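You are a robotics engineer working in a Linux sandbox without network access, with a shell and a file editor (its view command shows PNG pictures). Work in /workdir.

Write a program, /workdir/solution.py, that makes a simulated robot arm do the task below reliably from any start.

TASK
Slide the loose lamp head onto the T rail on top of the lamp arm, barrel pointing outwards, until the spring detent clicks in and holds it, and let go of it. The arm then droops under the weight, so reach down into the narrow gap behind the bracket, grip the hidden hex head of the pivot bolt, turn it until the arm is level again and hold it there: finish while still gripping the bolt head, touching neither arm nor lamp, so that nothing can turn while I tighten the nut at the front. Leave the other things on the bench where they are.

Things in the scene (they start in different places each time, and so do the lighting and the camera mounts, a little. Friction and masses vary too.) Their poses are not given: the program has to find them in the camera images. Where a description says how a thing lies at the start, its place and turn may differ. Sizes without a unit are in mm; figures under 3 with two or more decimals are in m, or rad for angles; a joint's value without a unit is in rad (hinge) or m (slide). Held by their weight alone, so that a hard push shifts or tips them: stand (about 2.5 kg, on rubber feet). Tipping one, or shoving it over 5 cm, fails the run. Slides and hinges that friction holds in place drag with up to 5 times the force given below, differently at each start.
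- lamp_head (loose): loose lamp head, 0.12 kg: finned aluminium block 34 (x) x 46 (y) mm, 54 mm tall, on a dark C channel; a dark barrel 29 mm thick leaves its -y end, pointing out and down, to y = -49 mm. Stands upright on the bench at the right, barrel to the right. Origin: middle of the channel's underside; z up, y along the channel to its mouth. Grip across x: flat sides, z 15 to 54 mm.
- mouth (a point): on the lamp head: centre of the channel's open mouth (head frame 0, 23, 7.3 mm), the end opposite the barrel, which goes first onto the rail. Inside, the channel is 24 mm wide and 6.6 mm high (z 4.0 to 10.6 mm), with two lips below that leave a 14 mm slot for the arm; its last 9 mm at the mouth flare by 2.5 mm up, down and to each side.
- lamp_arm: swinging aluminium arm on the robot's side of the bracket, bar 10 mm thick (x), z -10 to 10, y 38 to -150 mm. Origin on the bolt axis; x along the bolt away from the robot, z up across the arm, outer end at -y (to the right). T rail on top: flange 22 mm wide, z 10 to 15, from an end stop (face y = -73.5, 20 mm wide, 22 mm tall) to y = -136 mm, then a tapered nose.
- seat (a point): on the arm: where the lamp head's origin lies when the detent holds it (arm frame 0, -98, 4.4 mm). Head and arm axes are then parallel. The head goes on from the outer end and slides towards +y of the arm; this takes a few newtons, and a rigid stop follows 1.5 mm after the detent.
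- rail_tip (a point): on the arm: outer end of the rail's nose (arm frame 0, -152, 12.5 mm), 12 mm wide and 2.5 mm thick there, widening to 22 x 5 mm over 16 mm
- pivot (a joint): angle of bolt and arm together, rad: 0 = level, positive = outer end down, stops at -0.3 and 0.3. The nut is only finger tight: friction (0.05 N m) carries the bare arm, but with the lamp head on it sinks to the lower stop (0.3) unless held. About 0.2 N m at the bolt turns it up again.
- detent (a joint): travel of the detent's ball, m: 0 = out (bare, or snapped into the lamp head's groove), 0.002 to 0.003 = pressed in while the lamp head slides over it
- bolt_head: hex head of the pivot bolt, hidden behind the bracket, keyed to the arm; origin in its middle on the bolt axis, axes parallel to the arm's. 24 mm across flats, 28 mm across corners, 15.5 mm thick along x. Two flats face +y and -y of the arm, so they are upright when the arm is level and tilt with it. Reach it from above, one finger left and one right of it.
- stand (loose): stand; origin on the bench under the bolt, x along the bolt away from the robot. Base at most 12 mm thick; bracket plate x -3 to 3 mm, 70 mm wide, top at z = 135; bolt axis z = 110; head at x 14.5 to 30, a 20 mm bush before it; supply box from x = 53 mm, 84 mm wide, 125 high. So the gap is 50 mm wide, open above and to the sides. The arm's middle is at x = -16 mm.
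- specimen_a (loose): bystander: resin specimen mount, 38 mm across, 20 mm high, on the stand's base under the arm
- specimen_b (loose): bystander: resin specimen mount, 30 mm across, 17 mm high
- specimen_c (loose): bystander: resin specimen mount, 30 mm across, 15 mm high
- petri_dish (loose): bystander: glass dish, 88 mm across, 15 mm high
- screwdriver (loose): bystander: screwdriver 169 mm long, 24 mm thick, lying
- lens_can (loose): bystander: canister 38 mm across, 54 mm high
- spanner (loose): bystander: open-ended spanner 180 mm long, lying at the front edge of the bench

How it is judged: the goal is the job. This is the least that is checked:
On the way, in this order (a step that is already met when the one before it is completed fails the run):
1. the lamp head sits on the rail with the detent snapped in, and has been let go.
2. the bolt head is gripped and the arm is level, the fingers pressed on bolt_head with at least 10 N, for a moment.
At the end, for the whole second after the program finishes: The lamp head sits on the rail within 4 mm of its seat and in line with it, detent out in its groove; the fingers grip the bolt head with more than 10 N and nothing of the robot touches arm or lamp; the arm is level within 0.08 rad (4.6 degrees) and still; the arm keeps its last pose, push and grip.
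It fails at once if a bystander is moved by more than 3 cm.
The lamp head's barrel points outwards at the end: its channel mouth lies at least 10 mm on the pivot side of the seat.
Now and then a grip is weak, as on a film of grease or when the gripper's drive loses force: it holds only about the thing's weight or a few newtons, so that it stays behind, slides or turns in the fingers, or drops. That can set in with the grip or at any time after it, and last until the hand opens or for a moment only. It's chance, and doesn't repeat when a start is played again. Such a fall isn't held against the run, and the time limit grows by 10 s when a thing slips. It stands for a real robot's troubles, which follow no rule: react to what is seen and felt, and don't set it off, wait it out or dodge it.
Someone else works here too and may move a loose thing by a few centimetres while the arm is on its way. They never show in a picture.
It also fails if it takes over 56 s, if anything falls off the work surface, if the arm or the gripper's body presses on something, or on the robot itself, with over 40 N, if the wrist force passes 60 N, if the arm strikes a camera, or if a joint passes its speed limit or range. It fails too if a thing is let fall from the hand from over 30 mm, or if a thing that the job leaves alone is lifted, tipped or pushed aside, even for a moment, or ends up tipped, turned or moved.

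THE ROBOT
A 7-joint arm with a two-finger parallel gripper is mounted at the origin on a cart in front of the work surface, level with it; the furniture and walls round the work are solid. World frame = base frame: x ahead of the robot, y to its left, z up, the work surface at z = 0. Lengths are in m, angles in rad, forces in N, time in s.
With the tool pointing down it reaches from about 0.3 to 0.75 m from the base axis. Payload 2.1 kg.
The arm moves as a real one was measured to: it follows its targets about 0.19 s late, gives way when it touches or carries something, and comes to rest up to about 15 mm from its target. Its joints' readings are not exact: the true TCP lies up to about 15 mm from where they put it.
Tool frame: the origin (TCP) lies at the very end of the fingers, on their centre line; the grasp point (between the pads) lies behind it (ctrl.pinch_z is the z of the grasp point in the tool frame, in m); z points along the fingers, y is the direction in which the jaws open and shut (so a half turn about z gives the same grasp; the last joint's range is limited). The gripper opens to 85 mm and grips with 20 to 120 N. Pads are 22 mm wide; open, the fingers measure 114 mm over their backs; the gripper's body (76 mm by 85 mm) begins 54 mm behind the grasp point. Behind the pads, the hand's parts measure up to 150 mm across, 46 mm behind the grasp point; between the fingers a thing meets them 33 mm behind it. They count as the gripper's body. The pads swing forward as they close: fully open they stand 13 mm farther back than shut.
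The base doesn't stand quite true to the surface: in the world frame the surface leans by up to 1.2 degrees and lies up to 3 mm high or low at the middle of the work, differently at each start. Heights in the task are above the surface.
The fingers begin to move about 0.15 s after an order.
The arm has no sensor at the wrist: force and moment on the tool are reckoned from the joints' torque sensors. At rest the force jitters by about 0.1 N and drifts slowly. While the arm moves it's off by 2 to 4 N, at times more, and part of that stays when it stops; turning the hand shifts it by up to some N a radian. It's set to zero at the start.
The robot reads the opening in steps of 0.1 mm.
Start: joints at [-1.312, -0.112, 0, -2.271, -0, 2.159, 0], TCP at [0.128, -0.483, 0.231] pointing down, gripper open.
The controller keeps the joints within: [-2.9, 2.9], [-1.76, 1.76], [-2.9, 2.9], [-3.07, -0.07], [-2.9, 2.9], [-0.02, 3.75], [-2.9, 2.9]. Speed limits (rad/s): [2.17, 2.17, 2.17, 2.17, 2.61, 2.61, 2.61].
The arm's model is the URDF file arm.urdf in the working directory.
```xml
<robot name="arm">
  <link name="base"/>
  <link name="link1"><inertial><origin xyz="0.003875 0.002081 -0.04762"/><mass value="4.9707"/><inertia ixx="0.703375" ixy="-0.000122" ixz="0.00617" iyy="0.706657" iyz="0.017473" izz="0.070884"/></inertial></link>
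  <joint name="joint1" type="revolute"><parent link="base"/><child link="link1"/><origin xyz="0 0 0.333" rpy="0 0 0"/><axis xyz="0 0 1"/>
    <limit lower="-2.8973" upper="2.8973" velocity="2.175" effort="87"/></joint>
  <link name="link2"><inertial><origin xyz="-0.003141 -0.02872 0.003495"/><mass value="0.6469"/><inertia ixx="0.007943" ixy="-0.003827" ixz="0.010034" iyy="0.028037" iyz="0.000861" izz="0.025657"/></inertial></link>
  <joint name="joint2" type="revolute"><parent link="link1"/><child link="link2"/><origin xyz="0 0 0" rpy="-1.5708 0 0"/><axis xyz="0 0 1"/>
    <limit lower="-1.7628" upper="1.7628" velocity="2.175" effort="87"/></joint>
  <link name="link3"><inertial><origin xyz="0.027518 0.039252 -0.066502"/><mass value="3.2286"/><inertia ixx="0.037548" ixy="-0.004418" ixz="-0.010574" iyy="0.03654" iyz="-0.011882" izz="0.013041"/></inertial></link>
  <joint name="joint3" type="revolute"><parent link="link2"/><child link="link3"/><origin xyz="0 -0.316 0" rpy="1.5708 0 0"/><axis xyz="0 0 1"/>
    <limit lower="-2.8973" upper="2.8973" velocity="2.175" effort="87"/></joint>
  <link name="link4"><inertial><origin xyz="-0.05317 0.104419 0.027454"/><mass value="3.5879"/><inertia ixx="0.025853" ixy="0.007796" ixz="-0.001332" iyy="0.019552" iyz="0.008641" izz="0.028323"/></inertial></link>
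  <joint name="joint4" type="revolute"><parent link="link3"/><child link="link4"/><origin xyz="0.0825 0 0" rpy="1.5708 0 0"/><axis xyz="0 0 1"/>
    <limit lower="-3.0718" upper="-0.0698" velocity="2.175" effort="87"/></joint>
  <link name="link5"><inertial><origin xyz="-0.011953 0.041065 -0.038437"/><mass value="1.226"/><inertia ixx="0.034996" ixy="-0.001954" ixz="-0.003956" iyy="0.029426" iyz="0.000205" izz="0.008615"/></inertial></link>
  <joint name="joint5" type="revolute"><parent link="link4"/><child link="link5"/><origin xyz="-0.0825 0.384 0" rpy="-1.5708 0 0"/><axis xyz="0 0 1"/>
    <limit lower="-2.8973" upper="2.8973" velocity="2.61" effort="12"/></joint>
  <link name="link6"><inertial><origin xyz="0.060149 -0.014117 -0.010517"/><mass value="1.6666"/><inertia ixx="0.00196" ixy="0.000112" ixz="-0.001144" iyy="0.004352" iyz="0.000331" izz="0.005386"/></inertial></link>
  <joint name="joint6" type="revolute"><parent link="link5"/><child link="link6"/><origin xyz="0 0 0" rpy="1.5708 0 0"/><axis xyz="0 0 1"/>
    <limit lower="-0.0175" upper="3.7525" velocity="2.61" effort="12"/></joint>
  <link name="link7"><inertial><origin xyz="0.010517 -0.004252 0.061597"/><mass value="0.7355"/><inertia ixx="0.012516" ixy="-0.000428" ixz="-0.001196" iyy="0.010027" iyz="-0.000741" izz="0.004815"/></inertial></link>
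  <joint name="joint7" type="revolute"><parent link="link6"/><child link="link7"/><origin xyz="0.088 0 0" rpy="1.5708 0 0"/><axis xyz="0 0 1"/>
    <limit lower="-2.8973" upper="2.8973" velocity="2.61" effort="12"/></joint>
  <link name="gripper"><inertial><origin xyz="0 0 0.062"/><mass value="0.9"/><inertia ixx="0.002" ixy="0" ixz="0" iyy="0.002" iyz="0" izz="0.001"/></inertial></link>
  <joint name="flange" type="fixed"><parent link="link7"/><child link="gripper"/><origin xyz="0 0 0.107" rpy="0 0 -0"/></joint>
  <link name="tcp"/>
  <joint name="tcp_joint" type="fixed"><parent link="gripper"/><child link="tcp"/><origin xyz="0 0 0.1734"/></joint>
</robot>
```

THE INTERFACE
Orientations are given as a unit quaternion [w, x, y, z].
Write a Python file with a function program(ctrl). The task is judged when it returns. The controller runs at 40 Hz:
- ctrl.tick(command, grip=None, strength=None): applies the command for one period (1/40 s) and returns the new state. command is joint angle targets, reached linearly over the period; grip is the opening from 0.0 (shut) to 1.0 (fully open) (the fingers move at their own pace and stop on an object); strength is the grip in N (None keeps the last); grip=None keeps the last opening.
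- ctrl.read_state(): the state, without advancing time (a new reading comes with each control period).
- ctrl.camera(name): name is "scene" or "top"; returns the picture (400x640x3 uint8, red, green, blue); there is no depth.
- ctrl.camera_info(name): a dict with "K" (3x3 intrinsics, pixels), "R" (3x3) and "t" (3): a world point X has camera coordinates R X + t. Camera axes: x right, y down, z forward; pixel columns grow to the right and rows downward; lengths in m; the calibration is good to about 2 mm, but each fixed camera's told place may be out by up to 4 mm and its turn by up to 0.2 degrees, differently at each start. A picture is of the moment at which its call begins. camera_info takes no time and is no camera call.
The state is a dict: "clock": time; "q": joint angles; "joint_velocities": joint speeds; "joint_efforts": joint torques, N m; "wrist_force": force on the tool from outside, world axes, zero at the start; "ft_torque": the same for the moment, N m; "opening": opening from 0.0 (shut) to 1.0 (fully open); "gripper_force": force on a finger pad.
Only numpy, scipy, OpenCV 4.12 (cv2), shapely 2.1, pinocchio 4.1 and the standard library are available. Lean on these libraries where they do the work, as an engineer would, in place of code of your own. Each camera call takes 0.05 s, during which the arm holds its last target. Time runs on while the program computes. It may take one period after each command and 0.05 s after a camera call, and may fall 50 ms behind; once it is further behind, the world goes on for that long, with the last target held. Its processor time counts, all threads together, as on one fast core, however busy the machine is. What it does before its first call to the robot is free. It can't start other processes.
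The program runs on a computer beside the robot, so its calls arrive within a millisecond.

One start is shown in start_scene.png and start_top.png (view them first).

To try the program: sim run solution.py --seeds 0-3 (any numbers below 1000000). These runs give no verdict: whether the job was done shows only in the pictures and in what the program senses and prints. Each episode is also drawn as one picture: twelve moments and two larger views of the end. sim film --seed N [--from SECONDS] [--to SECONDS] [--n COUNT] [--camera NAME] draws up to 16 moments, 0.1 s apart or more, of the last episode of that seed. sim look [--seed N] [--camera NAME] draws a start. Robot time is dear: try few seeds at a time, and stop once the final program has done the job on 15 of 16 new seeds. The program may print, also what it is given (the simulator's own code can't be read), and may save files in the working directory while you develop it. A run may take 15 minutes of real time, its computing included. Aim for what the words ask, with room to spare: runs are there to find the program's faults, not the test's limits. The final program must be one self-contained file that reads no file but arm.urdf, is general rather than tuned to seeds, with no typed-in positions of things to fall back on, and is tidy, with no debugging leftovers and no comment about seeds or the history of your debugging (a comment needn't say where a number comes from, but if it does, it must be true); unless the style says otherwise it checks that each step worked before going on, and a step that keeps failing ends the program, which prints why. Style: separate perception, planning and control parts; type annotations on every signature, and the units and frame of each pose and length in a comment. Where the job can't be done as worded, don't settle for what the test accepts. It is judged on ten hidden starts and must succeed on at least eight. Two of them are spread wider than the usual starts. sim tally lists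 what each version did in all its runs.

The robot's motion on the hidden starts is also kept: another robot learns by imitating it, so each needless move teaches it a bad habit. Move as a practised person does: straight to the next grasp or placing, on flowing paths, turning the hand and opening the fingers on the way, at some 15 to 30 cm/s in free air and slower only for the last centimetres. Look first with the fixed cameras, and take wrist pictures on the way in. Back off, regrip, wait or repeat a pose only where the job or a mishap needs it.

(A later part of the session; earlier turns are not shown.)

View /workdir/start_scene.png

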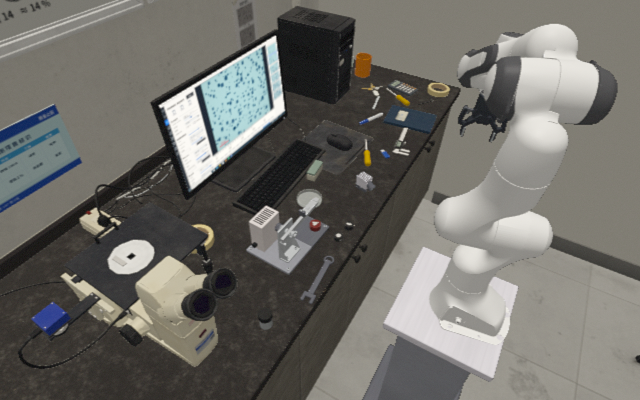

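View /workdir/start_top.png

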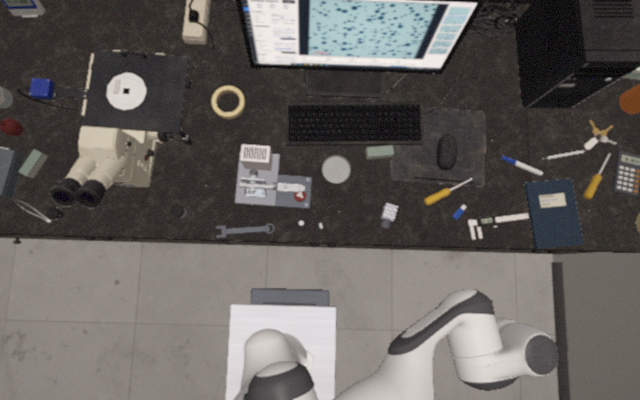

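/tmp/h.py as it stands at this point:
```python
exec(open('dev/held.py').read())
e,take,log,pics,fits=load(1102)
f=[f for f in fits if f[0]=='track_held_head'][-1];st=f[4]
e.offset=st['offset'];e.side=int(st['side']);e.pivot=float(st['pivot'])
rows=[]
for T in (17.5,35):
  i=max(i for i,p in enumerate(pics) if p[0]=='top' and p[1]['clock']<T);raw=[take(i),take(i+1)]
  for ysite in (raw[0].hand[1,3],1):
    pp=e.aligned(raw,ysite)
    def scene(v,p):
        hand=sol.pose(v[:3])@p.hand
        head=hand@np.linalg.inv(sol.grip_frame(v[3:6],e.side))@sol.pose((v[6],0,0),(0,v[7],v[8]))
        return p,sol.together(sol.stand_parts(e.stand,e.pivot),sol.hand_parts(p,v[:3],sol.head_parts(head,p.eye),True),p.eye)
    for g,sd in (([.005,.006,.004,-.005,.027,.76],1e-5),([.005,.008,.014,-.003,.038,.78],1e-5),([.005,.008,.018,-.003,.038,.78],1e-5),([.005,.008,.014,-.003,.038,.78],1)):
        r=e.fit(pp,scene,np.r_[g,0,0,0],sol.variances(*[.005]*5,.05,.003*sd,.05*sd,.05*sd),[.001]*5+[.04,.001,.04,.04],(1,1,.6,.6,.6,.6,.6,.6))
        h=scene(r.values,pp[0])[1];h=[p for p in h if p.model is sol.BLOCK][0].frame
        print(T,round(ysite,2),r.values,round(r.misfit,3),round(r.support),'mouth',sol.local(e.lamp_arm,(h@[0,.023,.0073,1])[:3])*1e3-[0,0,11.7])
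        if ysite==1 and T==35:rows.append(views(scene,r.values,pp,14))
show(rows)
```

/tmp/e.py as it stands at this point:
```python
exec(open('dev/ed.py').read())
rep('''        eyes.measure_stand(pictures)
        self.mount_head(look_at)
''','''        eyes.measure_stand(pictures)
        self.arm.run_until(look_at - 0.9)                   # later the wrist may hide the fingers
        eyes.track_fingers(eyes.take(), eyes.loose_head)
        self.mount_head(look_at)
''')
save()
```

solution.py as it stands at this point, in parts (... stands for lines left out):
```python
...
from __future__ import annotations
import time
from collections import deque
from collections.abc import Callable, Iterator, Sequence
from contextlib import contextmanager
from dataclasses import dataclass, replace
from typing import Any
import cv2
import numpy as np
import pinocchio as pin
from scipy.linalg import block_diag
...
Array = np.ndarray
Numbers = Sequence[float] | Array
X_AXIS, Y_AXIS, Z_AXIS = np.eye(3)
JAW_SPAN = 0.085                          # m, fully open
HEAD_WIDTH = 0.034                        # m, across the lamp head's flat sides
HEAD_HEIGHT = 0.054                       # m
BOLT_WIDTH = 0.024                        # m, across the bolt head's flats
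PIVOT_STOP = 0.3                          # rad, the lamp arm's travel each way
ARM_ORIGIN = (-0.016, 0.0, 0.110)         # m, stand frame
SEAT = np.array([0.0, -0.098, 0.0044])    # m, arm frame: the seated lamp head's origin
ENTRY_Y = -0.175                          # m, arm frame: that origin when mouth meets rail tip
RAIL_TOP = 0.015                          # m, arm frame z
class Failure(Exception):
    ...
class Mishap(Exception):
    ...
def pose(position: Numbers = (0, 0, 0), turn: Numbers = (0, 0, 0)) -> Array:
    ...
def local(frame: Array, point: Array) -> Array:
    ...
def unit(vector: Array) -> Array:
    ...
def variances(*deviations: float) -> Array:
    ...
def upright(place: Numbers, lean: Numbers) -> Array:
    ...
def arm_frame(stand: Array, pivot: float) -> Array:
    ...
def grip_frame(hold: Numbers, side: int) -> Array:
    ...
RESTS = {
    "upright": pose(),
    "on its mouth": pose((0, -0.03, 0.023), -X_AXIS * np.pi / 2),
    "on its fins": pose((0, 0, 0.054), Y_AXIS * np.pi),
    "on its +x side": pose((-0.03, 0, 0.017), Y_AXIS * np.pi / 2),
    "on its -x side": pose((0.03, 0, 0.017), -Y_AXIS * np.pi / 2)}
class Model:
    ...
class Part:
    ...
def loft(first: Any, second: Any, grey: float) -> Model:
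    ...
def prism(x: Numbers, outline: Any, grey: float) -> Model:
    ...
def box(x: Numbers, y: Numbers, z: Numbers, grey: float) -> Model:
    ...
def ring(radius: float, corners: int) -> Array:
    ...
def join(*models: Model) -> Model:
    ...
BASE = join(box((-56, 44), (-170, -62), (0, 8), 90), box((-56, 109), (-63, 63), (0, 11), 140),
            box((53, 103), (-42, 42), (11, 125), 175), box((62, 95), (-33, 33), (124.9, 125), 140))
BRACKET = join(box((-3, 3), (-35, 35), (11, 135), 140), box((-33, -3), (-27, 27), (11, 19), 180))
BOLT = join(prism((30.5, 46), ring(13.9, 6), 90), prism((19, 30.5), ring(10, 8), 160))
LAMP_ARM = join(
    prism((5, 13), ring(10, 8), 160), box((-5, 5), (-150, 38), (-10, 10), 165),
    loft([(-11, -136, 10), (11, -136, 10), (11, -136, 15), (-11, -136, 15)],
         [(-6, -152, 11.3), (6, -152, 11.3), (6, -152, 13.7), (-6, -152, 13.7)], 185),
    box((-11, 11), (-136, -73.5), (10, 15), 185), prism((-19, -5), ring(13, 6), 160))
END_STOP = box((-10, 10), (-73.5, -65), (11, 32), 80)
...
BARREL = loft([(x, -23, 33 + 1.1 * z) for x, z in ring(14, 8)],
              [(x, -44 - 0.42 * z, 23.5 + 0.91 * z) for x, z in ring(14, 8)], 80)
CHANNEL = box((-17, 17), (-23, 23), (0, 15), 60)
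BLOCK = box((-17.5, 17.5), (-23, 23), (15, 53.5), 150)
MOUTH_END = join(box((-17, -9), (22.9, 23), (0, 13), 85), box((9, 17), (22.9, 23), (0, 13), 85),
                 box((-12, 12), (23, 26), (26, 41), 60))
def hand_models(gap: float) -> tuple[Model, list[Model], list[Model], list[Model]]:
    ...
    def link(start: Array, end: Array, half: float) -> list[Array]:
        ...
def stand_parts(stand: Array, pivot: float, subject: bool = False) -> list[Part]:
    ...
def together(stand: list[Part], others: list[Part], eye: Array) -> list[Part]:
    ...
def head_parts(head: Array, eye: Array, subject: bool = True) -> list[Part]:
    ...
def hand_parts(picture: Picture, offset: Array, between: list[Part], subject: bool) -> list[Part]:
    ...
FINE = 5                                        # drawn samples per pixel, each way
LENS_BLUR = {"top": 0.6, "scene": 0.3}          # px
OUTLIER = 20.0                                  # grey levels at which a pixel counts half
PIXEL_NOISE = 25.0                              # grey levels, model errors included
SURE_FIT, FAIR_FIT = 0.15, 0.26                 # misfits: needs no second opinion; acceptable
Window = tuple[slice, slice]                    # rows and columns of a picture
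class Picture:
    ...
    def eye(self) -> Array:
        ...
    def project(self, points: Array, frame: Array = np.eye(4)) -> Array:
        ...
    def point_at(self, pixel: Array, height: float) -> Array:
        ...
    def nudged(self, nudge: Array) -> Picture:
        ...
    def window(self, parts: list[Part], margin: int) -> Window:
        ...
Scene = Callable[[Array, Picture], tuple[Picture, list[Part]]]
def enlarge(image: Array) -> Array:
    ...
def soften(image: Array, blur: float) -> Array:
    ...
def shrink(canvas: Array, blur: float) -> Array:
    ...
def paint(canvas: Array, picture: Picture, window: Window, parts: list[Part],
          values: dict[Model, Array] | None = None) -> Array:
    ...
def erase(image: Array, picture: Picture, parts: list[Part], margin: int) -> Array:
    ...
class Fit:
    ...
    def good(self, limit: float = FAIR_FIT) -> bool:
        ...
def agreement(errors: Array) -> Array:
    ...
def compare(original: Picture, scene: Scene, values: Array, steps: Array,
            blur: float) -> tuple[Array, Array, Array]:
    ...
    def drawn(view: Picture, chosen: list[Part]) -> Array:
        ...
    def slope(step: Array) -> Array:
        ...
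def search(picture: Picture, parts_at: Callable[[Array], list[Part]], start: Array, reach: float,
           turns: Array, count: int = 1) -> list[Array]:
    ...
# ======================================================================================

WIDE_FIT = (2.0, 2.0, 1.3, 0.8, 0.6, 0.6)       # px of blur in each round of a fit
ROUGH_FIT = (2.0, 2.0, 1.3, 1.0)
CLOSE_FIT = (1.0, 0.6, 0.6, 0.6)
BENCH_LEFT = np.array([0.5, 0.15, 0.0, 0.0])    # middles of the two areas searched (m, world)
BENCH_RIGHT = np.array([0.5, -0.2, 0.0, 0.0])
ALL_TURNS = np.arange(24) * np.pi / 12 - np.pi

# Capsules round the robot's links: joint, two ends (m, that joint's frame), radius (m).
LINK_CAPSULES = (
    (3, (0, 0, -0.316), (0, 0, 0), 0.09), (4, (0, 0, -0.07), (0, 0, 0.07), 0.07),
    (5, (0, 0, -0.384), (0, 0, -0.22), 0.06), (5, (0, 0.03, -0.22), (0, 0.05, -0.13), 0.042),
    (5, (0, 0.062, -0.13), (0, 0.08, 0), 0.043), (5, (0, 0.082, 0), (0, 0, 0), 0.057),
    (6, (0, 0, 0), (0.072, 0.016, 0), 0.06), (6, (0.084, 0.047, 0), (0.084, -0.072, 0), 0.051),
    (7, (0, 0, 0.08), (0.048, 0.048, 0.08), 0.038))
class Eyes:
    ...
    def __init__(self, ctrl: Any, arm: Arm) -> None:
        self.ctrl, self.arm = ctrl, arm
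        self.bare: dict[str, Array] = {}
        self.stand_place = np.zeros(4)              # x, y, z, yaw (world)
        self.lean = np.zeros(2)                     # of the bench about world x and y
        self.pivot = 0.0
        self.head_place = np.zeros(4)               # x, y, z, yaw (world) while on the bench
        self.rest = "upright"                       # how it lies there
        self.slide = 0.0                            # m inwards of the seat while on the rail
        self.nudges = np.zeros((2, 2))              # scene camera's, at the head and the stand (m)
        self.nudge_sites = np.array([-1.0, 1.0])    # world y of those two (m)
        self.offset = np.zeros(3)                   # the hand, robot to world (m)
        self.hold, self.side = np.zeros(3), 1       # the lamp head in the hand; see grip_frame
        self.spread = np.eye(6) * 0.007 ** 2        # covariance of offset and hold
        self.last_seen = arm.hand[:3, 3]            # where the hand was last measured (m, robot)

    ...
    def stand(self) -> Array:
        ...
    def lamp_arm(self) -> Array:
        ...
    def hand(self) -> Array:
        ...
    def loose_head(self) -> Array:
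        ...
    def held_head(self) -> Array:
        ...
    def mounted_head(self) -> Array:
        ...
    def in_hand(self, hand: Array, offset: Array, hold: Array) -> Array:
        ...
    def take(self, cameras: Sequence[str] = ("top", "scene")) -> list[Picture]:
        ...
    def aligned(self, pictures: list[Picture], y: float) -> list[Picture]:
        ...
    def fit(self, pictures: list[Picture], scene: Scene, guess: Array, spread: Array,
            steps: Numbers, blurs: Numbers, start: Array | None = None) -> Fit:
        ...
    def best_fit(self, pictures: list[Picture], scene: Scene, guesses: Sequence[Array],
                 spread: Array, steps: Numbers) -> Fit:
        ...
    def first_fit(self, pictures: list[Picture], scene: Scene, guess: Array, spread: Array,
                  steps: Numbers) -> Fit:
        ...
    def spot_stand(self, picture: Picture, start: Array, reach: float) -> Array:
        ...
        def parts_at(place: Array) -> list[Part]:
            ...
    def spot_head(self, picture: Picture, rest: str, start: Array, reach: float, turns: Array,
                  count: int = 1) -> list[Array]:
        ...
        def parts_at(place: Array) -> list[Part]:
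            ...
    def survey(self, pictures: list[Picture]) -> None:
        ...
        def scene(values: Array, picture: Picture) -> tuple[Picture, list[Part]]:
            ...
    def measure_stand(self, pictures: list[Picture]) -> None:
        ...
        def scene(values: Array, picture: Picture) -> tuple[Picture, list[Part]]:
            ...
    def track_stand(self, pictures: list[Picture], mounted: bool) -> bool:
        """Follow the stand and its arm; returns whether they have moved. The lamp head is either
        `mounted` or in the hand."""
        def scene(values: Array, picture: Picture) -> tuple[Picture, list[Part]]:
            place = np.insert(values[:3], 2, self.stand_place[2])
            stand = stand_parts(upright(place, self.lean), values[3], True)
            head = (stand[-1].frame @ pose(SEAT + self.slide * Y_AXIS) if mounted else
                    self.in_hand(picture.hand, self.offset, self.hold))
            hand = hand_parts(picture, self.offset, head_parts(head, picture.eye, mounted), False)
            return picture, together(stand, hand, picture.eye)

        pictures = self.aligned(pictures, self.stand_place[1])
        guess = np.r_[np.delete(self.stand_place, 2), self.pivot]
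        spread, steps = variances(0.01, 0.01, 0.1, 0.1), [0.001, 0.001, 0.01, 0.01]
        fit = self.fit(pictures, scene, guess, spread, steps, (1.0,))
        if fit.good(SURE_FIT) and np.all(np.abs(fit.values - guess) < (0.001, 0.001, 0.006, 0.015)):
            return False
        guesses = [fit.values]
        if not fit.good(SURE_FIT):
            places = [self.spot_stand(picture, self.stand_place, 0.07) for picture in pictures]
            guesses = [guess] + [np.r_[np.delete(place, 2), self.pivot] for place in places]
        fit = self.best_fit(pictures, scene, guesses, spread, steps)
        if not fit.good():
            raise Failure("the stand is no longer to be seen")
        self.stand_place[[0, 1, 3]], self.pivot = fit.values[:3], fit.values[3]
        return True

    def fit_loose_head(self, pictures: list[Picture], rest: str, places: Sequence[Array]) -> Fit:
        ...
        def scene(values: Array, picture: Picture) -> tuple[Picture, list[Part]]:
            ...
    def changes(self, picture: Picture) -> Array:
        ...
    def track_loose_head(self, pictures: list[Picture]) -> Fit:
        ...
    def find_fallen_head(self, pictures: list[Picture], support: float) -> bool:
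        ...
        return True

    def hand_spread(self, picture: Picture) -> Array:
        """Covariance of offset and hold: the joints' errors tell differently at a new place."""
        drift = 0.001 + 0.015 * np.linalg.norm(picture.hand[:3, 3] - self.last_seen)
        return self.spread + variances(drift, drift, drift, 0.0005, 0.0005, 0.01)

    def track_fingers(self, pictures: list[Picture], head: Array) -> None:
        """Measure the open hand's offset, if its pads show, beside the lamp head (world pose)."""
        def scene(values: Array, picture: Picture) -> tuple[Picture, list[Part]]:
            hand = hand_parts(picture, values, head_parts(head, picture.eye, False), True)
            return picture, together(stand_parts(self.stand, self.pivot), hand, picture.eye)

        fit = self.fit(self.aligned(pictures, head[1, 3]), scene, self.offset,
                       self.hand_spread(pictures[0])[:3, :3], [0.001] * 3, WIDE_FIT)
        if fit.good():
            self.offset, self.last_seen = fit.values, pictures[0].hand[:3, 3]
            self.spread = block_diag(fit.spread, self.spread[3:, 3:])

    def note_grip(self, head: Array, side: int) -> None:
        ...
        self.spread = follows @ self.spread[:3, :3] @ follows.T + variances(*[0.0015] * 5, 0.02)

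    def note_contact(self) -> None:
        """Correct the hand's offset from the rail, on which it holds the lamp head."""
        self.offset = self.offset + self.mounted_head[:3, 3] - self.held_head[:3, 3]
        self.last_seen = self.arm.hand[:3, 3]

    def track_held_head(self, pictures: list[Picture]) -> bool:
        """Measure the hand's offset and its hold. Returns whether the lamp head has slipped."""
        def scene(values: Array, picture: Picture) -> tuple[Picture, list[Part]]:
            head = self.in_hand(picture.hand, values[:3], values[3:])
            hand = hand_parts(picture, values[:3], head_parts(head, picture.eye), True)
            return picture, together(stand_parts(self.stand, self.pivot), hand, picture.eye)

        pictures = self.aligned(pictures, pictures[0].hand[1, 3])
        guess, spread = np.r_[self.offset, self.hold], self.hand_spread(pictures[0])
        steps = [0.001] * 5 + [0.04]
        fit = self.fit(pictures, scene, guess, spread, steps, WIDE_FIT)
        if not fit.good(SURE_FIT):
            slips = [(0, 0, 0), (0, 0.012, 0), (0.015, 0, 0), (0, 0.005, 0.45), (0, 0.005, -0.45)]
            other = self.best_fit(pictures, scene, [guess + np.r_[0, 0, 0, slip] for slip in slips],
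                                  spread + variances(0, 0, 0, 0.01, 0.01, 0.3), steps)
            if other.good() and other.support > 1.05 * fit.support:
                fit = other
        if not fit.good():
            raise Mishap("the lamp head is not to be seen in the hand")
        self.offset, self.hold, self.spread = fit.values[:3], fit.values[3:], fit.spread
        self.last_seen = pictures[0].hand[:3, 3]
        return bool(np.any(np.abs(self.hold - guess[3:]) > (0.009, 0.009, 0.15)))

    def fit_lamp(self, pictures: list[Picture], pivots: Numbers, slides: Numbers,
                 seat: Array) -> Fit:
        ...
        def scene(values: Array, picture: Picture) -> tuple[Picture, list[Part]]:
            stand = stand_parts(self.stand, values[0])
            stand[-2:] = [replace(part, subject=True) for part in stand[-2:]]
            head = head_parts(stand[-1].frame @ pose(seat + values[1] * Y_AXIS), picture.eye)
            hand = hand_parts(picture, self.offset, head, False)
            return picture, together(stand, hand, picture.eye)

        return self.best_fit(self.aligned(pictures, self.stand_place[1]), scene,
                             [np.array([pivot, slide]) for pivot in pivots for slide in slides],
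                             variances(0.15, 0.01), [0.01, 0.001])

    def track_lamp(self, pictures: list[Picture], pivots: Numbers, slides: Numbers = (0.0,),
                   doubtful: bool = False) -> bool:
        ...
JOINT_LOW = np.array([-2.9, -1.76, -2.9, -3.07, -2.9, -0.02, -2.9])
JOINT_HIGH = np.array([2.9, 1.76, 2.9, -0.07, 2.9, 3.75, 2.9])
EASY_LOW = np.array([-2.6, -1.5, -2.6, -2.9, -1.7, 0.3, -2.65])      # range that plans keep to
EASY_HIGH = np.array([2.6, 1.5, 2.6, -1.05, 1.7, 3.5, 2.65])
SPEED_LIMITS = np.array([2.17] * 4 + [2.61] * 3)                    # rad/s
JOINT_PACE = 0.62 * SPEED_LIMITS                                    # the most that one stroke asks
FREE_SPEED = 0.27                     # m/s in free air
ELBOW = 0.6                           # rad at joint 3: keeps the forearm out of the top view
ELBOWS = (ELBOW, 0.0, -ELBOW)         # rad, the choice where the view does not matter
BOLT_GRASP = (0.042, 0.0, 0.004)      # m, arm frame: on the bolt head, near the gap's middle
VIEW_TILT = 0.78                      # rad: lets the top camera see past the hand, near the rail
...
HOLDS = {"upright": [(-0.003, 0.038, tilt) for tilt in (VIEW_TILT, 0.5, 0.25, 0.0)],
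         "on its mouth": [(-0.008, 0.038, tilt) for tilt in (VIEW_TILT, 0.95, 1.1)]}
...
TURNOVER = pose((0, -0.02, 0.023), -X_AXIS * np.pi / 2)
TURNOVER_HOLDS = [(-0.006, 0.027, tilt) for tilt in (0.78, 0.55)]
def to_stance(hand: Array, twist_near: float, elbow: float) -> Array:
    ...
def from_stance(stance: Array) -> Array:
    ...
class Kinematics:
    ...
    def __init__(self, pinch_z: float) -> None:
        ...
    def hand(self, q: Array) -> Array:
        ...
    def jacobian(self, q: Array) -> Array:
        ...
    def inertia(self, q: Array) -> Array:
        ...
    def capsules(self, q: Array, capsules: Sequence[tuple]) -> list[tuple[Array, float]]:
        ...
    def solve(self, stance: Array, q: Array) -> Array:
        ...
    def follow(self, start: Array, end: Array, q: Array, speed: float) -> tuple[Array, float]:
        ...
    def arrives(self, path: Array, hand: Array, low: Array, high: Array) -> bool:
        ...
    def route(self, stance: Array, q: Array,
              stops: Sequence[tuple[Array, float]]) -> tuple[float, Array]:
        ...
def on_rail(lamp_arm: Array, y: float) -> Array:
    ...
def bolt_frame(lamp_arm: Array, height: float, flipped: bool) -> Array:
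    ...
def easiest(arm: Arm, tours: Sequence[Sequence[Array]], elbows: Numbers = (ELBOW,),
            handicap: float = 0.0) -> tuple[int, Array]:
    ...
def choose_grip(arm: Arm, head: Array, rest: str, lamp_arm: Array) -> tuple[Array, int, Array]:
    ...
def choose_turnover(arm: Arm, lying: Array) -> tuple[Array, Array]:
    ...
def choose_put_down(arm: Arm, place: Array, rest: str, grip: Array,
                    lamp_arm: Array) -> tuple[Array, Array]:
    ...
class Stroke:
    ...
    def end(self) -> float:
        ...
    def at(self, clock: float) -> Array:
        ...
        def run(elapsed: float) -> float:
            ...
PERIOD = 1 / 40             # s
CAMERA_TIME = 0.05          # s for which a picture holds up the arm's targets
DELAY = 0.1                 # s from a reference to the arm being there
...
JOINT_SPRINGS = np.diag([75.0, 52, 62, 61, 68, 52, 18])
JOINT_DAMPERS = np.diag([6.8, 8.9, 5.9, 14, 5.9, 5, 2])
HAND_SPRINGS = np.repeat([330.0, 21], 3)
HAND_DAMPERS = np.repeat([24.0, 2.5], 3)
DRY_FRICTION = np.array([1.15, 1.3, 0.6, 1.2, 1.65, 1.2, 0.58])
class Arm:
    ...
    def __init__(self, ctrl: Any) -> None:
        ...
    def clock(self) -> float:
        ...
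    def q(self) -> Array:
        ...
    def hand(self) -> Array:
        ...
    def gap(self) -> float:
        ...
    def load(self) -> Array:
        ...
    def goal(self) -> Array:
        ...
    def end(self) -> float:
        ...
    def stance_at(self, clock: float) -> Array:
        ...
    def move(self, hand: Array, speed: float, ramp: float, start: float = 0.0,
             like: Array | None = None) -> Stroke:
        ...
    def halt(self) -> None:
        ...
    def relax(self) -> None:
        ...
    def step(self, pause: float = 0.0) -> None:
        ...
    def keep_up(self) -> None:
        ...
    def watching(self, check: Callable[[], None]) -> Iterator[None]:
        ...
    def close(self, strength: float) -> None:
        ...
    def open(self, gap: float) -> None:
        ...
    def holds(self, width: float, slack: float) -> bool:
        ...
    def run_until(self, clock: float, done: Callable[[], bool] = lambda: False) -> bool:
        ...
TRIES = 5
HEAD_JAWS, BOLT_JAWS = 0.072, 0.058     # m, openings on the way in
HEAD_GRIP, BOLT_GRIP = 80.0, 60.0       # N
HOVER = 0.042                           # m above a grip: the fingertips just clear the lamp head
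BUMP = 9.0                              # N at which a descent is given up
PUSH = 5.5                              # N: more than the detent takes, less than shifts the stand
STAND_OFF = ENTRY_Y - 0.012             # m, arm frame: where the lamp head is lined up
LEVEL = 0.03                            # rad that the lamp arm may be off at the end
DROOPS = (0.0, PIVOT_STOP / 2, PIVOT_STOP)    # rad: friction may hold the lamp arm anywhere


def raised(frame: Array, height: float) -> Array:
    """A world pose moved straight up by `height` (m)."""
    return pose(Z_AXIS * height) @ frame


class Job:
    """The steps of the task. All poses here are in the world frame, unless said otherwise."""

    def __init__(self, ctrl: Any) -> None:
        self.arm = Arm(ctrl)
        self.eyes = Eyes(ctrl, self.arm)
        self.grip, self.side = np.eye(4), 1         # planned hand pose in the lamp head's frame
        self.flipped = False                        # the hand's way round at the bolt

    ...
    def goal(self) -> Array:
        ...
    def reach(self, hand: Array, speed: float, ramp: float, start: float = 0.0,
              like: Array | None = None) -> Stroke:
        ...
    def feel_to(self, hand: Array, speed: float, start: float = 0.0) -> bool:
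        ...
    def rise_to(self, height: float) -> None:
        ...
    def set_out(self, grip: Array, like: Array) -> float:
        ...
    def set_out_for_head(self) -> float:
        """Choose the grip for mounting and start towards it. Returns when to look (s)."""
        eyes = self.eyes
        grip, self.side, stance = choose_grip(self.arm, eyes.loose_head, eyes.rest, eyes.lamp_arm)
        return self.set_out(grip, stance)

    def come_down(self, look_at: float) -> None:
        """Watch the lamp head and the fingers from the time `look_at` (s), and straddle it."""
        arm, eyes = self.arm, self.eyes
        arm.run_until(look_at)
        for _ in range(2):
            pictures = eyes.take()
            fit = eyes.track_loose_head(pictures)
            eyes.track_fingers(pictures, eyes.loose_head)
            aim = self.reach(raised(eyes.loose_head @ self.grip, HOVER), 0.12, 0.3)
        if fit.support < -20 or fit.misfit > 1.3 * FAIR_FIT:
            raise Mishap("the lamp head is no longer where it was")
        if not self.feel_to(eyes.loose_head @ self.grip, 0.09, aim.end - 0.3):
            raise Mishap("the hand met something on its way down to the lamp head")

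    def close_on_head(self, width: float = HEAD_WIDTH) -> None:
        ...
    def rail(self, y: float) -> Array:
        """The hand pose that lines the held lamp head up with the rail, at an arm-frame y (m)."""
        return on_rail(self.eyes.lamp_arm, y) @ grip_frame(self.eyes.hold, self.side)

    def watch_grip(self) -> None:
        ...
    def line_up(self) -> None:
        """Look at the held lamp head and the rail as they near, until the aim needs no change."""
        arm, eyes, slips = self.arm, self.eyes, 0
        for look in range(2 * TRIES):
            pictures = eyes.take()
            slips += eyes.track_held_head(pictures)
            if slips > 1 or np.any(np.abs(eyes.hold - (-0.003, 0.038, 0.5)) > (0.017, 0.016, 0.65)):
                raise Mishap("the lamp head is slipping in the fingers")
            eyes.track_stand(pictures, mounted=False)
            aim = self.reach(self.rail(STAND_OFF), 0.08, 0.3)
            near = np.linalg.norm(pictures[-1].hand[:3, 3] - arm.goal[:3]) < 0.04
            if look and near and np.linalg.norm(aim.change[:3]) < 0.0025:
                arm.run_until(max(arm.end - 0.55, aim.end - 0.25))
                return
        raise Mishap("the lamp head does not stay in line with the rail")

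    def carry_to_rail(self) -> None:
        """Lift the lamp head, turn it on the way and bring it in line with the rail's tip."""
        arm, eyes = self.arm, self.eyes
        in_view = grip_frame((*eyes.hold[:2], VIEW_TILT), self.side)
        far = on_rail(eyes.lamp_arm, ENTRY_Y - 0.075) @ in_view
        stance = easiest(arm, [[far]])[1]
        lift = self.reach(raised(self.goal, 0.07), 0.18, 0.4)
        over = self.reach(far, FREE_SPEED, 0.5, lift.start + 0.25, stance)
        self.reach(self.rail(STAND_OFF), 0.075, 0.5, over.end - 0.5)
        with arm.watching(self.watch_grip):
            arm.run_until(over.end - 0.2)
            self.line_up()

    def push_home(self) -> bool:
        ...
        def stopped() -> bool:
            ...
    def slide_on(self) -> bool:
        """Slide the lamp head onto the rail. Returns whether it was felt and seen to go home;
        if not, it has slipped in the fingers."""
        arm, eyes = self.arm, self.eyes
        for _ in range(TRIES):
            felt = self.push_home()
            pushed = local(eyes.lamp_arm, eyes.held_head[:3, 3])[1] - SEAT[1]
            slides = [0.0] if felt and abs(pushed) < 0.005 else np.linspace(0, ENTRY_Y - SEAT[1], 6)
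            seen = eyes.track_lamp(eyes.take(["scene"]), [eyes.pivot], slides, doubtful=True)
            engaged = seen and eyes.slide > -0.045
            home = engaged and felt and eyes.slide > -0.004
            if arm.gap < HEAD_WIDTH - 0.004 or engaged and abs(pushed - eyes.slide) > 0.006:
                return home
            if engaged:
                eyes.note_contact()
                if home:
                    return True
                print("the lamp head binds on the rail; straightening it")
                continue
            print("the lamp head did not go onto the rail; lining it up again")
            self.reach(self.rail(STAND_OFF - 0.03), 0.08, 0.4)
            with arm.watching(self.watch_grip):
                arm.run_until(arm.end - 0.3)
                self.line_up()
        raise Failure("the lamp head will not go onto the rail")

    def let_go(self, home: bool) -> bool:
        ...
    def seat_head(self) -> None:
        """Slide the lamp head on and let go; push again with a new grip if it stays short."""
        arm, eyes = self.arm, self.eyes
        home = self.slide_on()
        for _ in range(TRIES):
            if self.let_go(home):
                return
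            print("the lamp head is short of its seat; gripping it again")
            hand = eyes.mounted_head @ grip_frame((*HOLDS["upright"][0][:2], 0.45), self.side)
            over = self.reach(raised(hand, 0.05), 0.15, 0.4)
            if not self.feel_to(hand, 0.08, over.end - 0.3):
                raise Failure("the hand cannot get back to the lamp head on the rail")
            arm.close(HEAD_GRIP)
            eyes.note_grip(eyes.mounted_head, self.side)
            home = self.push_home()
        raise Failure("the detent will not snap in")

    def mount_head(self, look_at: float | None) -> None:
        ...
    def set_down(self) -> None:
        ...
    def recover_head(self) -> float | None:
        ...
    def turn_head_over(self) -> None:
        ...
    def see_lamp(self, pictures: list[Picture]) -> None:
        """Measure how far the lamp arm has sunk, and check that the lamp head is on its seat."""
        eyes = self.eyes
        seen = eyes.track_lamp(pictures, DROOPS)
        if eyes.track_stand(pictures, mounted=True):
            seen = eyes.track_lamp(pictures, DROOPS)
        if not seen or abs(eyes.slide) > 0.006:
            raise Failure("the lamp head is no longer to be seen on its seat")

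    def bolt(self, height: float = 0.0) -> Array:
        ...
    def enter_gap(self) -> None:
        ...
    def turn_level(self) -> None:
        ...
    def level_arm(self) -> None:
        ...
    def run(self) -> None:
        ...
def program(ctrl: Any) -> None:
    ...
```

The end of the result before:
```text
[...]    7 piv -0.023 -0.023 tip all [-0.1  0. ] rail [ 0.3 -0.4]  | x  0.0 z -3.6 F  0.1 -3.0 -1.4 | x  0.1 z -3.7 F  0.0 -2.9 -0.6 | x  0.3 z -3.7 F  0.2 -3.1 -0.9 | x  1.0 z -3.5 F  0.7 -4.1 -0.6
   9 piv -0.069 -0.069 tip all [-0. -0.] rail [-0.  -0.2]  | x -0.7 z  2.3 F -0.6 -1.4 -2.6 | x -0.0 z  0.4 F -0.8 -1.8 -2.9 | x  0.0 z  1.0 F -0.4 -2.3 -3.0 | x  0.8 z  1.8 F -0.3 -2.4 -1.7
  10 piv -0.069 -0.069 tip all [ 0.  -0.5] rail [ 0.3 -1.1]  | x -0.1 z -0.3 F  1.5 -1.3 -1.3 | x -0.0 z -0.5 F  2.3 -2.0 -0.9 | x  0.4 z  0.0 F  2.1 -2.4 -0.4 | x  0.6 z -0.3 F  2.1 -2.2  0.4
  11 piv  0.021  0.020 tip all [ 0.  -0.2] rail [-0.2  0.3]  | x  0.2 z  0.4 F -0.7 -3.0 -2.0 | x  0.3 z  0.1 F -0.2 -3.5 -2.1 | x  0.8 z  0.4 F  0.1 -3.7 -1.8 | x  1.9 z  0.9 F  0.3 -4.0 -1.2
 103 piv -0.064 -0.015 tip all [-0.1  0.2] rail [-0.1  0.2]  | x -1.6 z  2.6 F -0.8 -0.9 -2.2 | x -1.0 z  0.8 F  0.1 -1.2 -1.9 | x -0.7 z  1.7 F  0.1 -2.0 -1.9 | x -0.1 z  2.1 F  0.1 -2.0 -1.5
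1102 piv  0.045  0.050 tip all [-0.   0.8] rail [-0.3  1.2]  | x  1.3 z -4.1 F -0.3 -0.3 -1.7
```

```bash
cd /workdir && cat > /tmp/h4.py <<'E'
exec(open('dev/held.py').read())
rows=[]
for seed in [0,1,3,4,5,6,7,8,9,10,11,103,1102]:
    e,take,log,pics,fits=load(seed)
    pp=e.aligned([take(0),take(1)],-1)
    def scene(v,p):
        return p,[replace(q,subject=True) for q in sol.hand_parts(p,v,[],True)]
    r=e.first_fit(pp,scene,np.zeros(3),np.eye(3)*.007**2,[.001]*3)
    tf=[f[2] for f in fits if f[0]=='track_fingers'];th=[f[2] for f in fits if f[0]=='track_held_head']
    print(seed,r.values,round(r.misfit,2),round(r.support),'pick',tf[2 if seed>100 else 1],'rail',th[-1][:3],'yaw %.1f'%e.head_place[3])
    if seed in(0,5,103,1102):rows.append(views(scene,r.values,pp,14))
show(rows)
E
python /tmp/h4.py
```

View /tmp/c.png

```text
0 [ 0.0077 -0.0022 -0.0051] 0.15 230 pick [ 0.0073  0.004  -0.003 ] rail [ 0.0047  0.0043 -0.0015] yaw -0.4
1 [ 0.0041 -0.0001 -0.0122] 0.16 494 pick [ 0.0005  0.0149 -0.0079] rail [ 0.0003  0.0099 -0.0062] yaw 2.1
3 [ 0.0063 -0.0028 -0.0033] 0.17 227 pick [0.005  0.001  0.0034] rail [0.0022 0.0026 0.0018] yaw -0.0
4 [ 0.0034  0.0058 -0.0101] 0.16 285 pick [ 0.0012  0.0081 -0.0027] rail [-0.0006  0.0072 -0.0043] yaw -0.1
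5 [ 0.0082  0.007  -0.0043] 0.18 240 pick [ 0.006   0.007  -0.0021] rail [ 0.0025  0.005  -0.0002] yaw 0.6
6 [ 0.0071 -0.0076 -0.0115] 0.14 363 pick [0.0029 0.008  0.0008] rail [-0.0004  0.0043  0.0013] yaw -2.6
7 [ 0.0065 -0.0019 -0.001 ] 0.13 189 pick [-0.0049  0.0094  0.0088] rail [0.0004 0.0044 0.0012] yaw -2.7
8 [ 0.0059  0.0001 -0.0035] 0.15 201 pick [0.002  0.0024 0.0059] rail [0.0012 0.0024 0.0025] yaw -0.6
9 [ 0.0081  0.0006 -0.0118] 0.16 393 pick [ 0.0103  0.0032 -0.006 ] rail [ 0.0047  0.0072 -0.0004] yaw 0.0
10 [ 0.0071 -0.0055 -0.0104] 0.15 302 pick [0.0046 0.0074 0.0027] rail [0.0025 0.0056 0.0005] yaw 0.2
11 [ 0.0014 -0.0099 -0.0097] 0.19 235 pick [-0.0044  0.0088 -0.0067] rail [-0.0034  0.0026  0.    ] yaw 2.1
103 [ 0.0094 -0.0017 -0.0062] 0.15 208 pick [0.     0.0126 0.0039] rail [-0.0013  0.0128  0.0028] yaw -2.8
1102 [ 0.0122 -0.0016 -0.004 ] 0.18 214 pick [-0.0009  0.0106  0.0133] rail [0.0058 0.0063 0.0039] yaw -3.1
```

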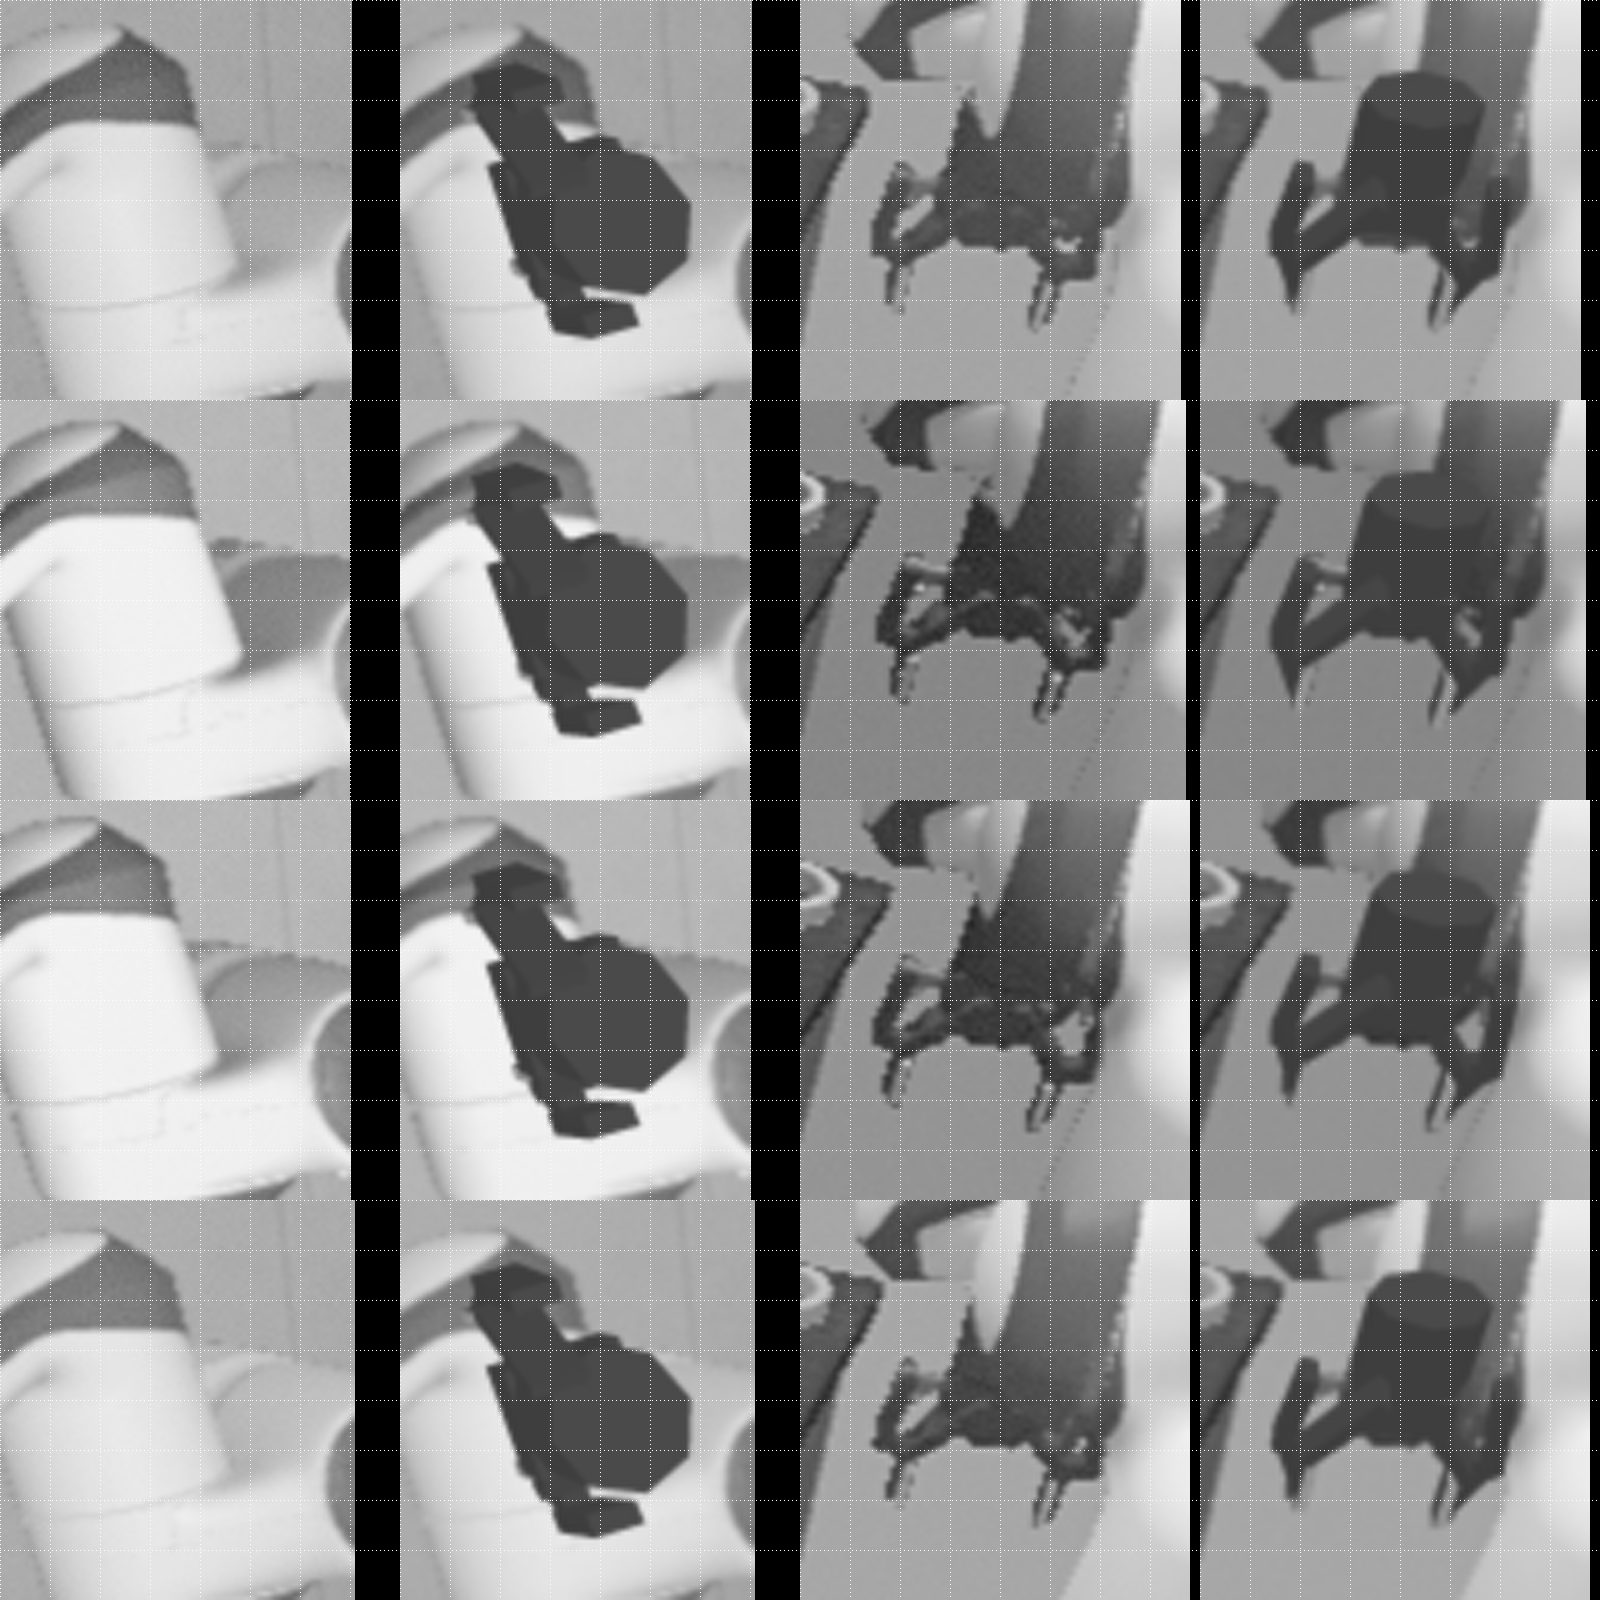

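```bash
cd /workdir && cat > /tmp/e.py <<'E'
exec(open('dev/ed.py').read())
rep('''        self.arm.run_until(look_at - 0.9)                   # later the wrist may hide the fingers
        eyes.track_fingers(eyes.take(), eyes.loose_head)
''','')
rep('''ALL_TURNS = np.arange(24) * np.pi / 12 - np.pi
''','''ALL_TURNS = np.arange(24) * np.pi / 12 - np.pi
USUAL_OFFSET = (0.002, 0.008, 0.0)              # m, robot to world: the hand's measured average
''')
rep('''        self.offset = np.zeros(3)                   # the hand''','''        self.offset = np.array(USUAL_OFFSET)        # the hand''')
rep('''        """Measure the hand's offset and its hold. Returns whether the lamp head has slipped."""
''','''        """Measure the hand's offset and its hold, with the cameras set as for the rail so that
        their errors cancel. Returns whether the lamp head has slipped."""
''')
rep('''self.aligned(pictures, pictures[0].hand[1, 3])''','''self.aligned(pictures, self.stand_place[1])''')
rep('''DROOPS = (0.0, PIVOT_STOP / 2, PIVOT_STOP)    # rad: friction may hold the lamp arm anywhere
''','''DROOPS = (0.0, PIVOT_STOP / 2, PIVOT_STOP)    # rad: friction may hold the lamp arm anywhere

# Where the lamp head is aimed, off the seat's line (m, arm frame). The first is a little high, as
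# a seated lamp head has all its play above it; the others are tried in turn if it does not enter.
AIMS = 0.001 * np.array([(0, 0, 2), (0, 0, 4.5), (0, 0, -1), (-3, 0, 2), (3, 0, 2)])
''')
rep('''        self.flipped = False                        # the hand's way''','''        self.aim = AIMS[0]                          # at the rail (m, arm frame)
        self.flipped = False                        # the hand's way''')
rep('''        return on_rail(self.eyes.lamp_arm, y) @ grip_frame(self.eyes.hold, self.side)
''','''        eyes = self.eyes
        return on_rail(eyes.lamp_arm, y) @ pose(self.aim) @ grip_frame(eyes.hold, self.side)
''')
rep('''        in_view = grip_frame(''','''        self.aim = AIMS[0]
        in_view = grip_frame(''')
rep('''        for _ in range(TRIES):
            felt = self.push_home()
''','''        for next_aim in np.roll(AIMS, -1, axis=0):
            felt = self.push_home()
''')
rep('''                eyes.note_contact()
                if home:''','''                eyes.note_contact()
                self.aim = np.zeros(3)
                if home:''')
rep('''            self.reach(self.rail(STAND_OFF - 0.03), 0.08, 0.4)
''','''            self.aim = next_aim
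            self.reach(self.rail(STAND_OFF - 0.03), 0.08, 0.4)
''')
rep('''            eyes.note_grip(eyes.mounted_head, self.side)
''','''            eyes.note_grip(eyes.mounted_head, self.side)
            self.aim = np.zeros(3)
''')
save()
E
python /tmp/e.py; cat > /tmp/h5.py <<'E'
exec(open('dev/held.py').read())
e,take,log,pics,fits=load(103)
pp=[take(0),take(1)]
def scene(values, picture):
    stand = sol.upright(values[:4], values[4:6])
    return picture.nudged(values[7:]), sol.stand_parts(stand, values[6], True)
v=np.r_[e.stand_place,e.lean,e.pivot,e.nudges[1]]
rows=[views(scene,v,pp,4)]
for p0 in(v[6],0,.05):
  w=v.copy();w[6]=p0;g=w.copy();g[[2,4,5,6]]=0
  for i in range(2):
    r=e.first_fit(pp,scene,g if i==9 else w,sol.variances(0.02, 0.02, 0.004, 0.1, 0.012, 0.012, 0.2, 0.004, 0.004),[0.001] * 3 + [0.01] * 4 + [0.001] * 2);w=r.values;print(w,r.misfit,r.support)
rows.append(views(scene,w,pp,4))
show(rows,Z=480)
for f in fits:
    if f[0]=='measure_stand':print(f[2])
E
python /tmp/h5.py
```

View /tmp/c.png

```text
[ 0.4896  0.2454  0.0019  0.1146  0.0025 -0.0107 -0.0639  0.0059 -0.0029] 0.13761032731518902 5562.101318359375
[ 0.4899  0.2457  0.0008  0.1144  0.0027 -0.0109 -0.0645  0.0062 -0.0036] 0.13707557984833274 5566.62841796875
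[ 0.4897  0.2455  0.0016  0.1146  0.0024 -0.011  -0.0633  0.006  -0.0031] 0.13685611326813005 5568.579833984375
[ 0.4897  0.2454  0.0019  0.1143  0.0023 -0.0112 -0.0648  0.0059 -0.0029] 0.1372356837511543 5564.957763671875
[ 0.4897  0.2454  0.0018  0.1142  0.0021 -0.0109 -0.0644  0.006  -0.003 ] 0.13765038147143432 5560.92041015625
[ 0.4895  0.2452  0.0025  0.1147  0.0026 -0.0108 -0.0641  0.0057 -0.0024] 0.13902084220985136 5548.26708984375
[ 0.4906  0.2462 -0.0016  0.1128  0.0012 -0.0121 -0.0641  0.0067 -0.0053]
[ 0.4895  0.2453  0.0024  0.1144  0.0024 -0.0107 -0.0629  0.0058 -0.0025]
[ 0.4895  0.2451  0.0026  0.1192  0.0028 -0.0106 -0.064   0.0057 -0.0023]
```

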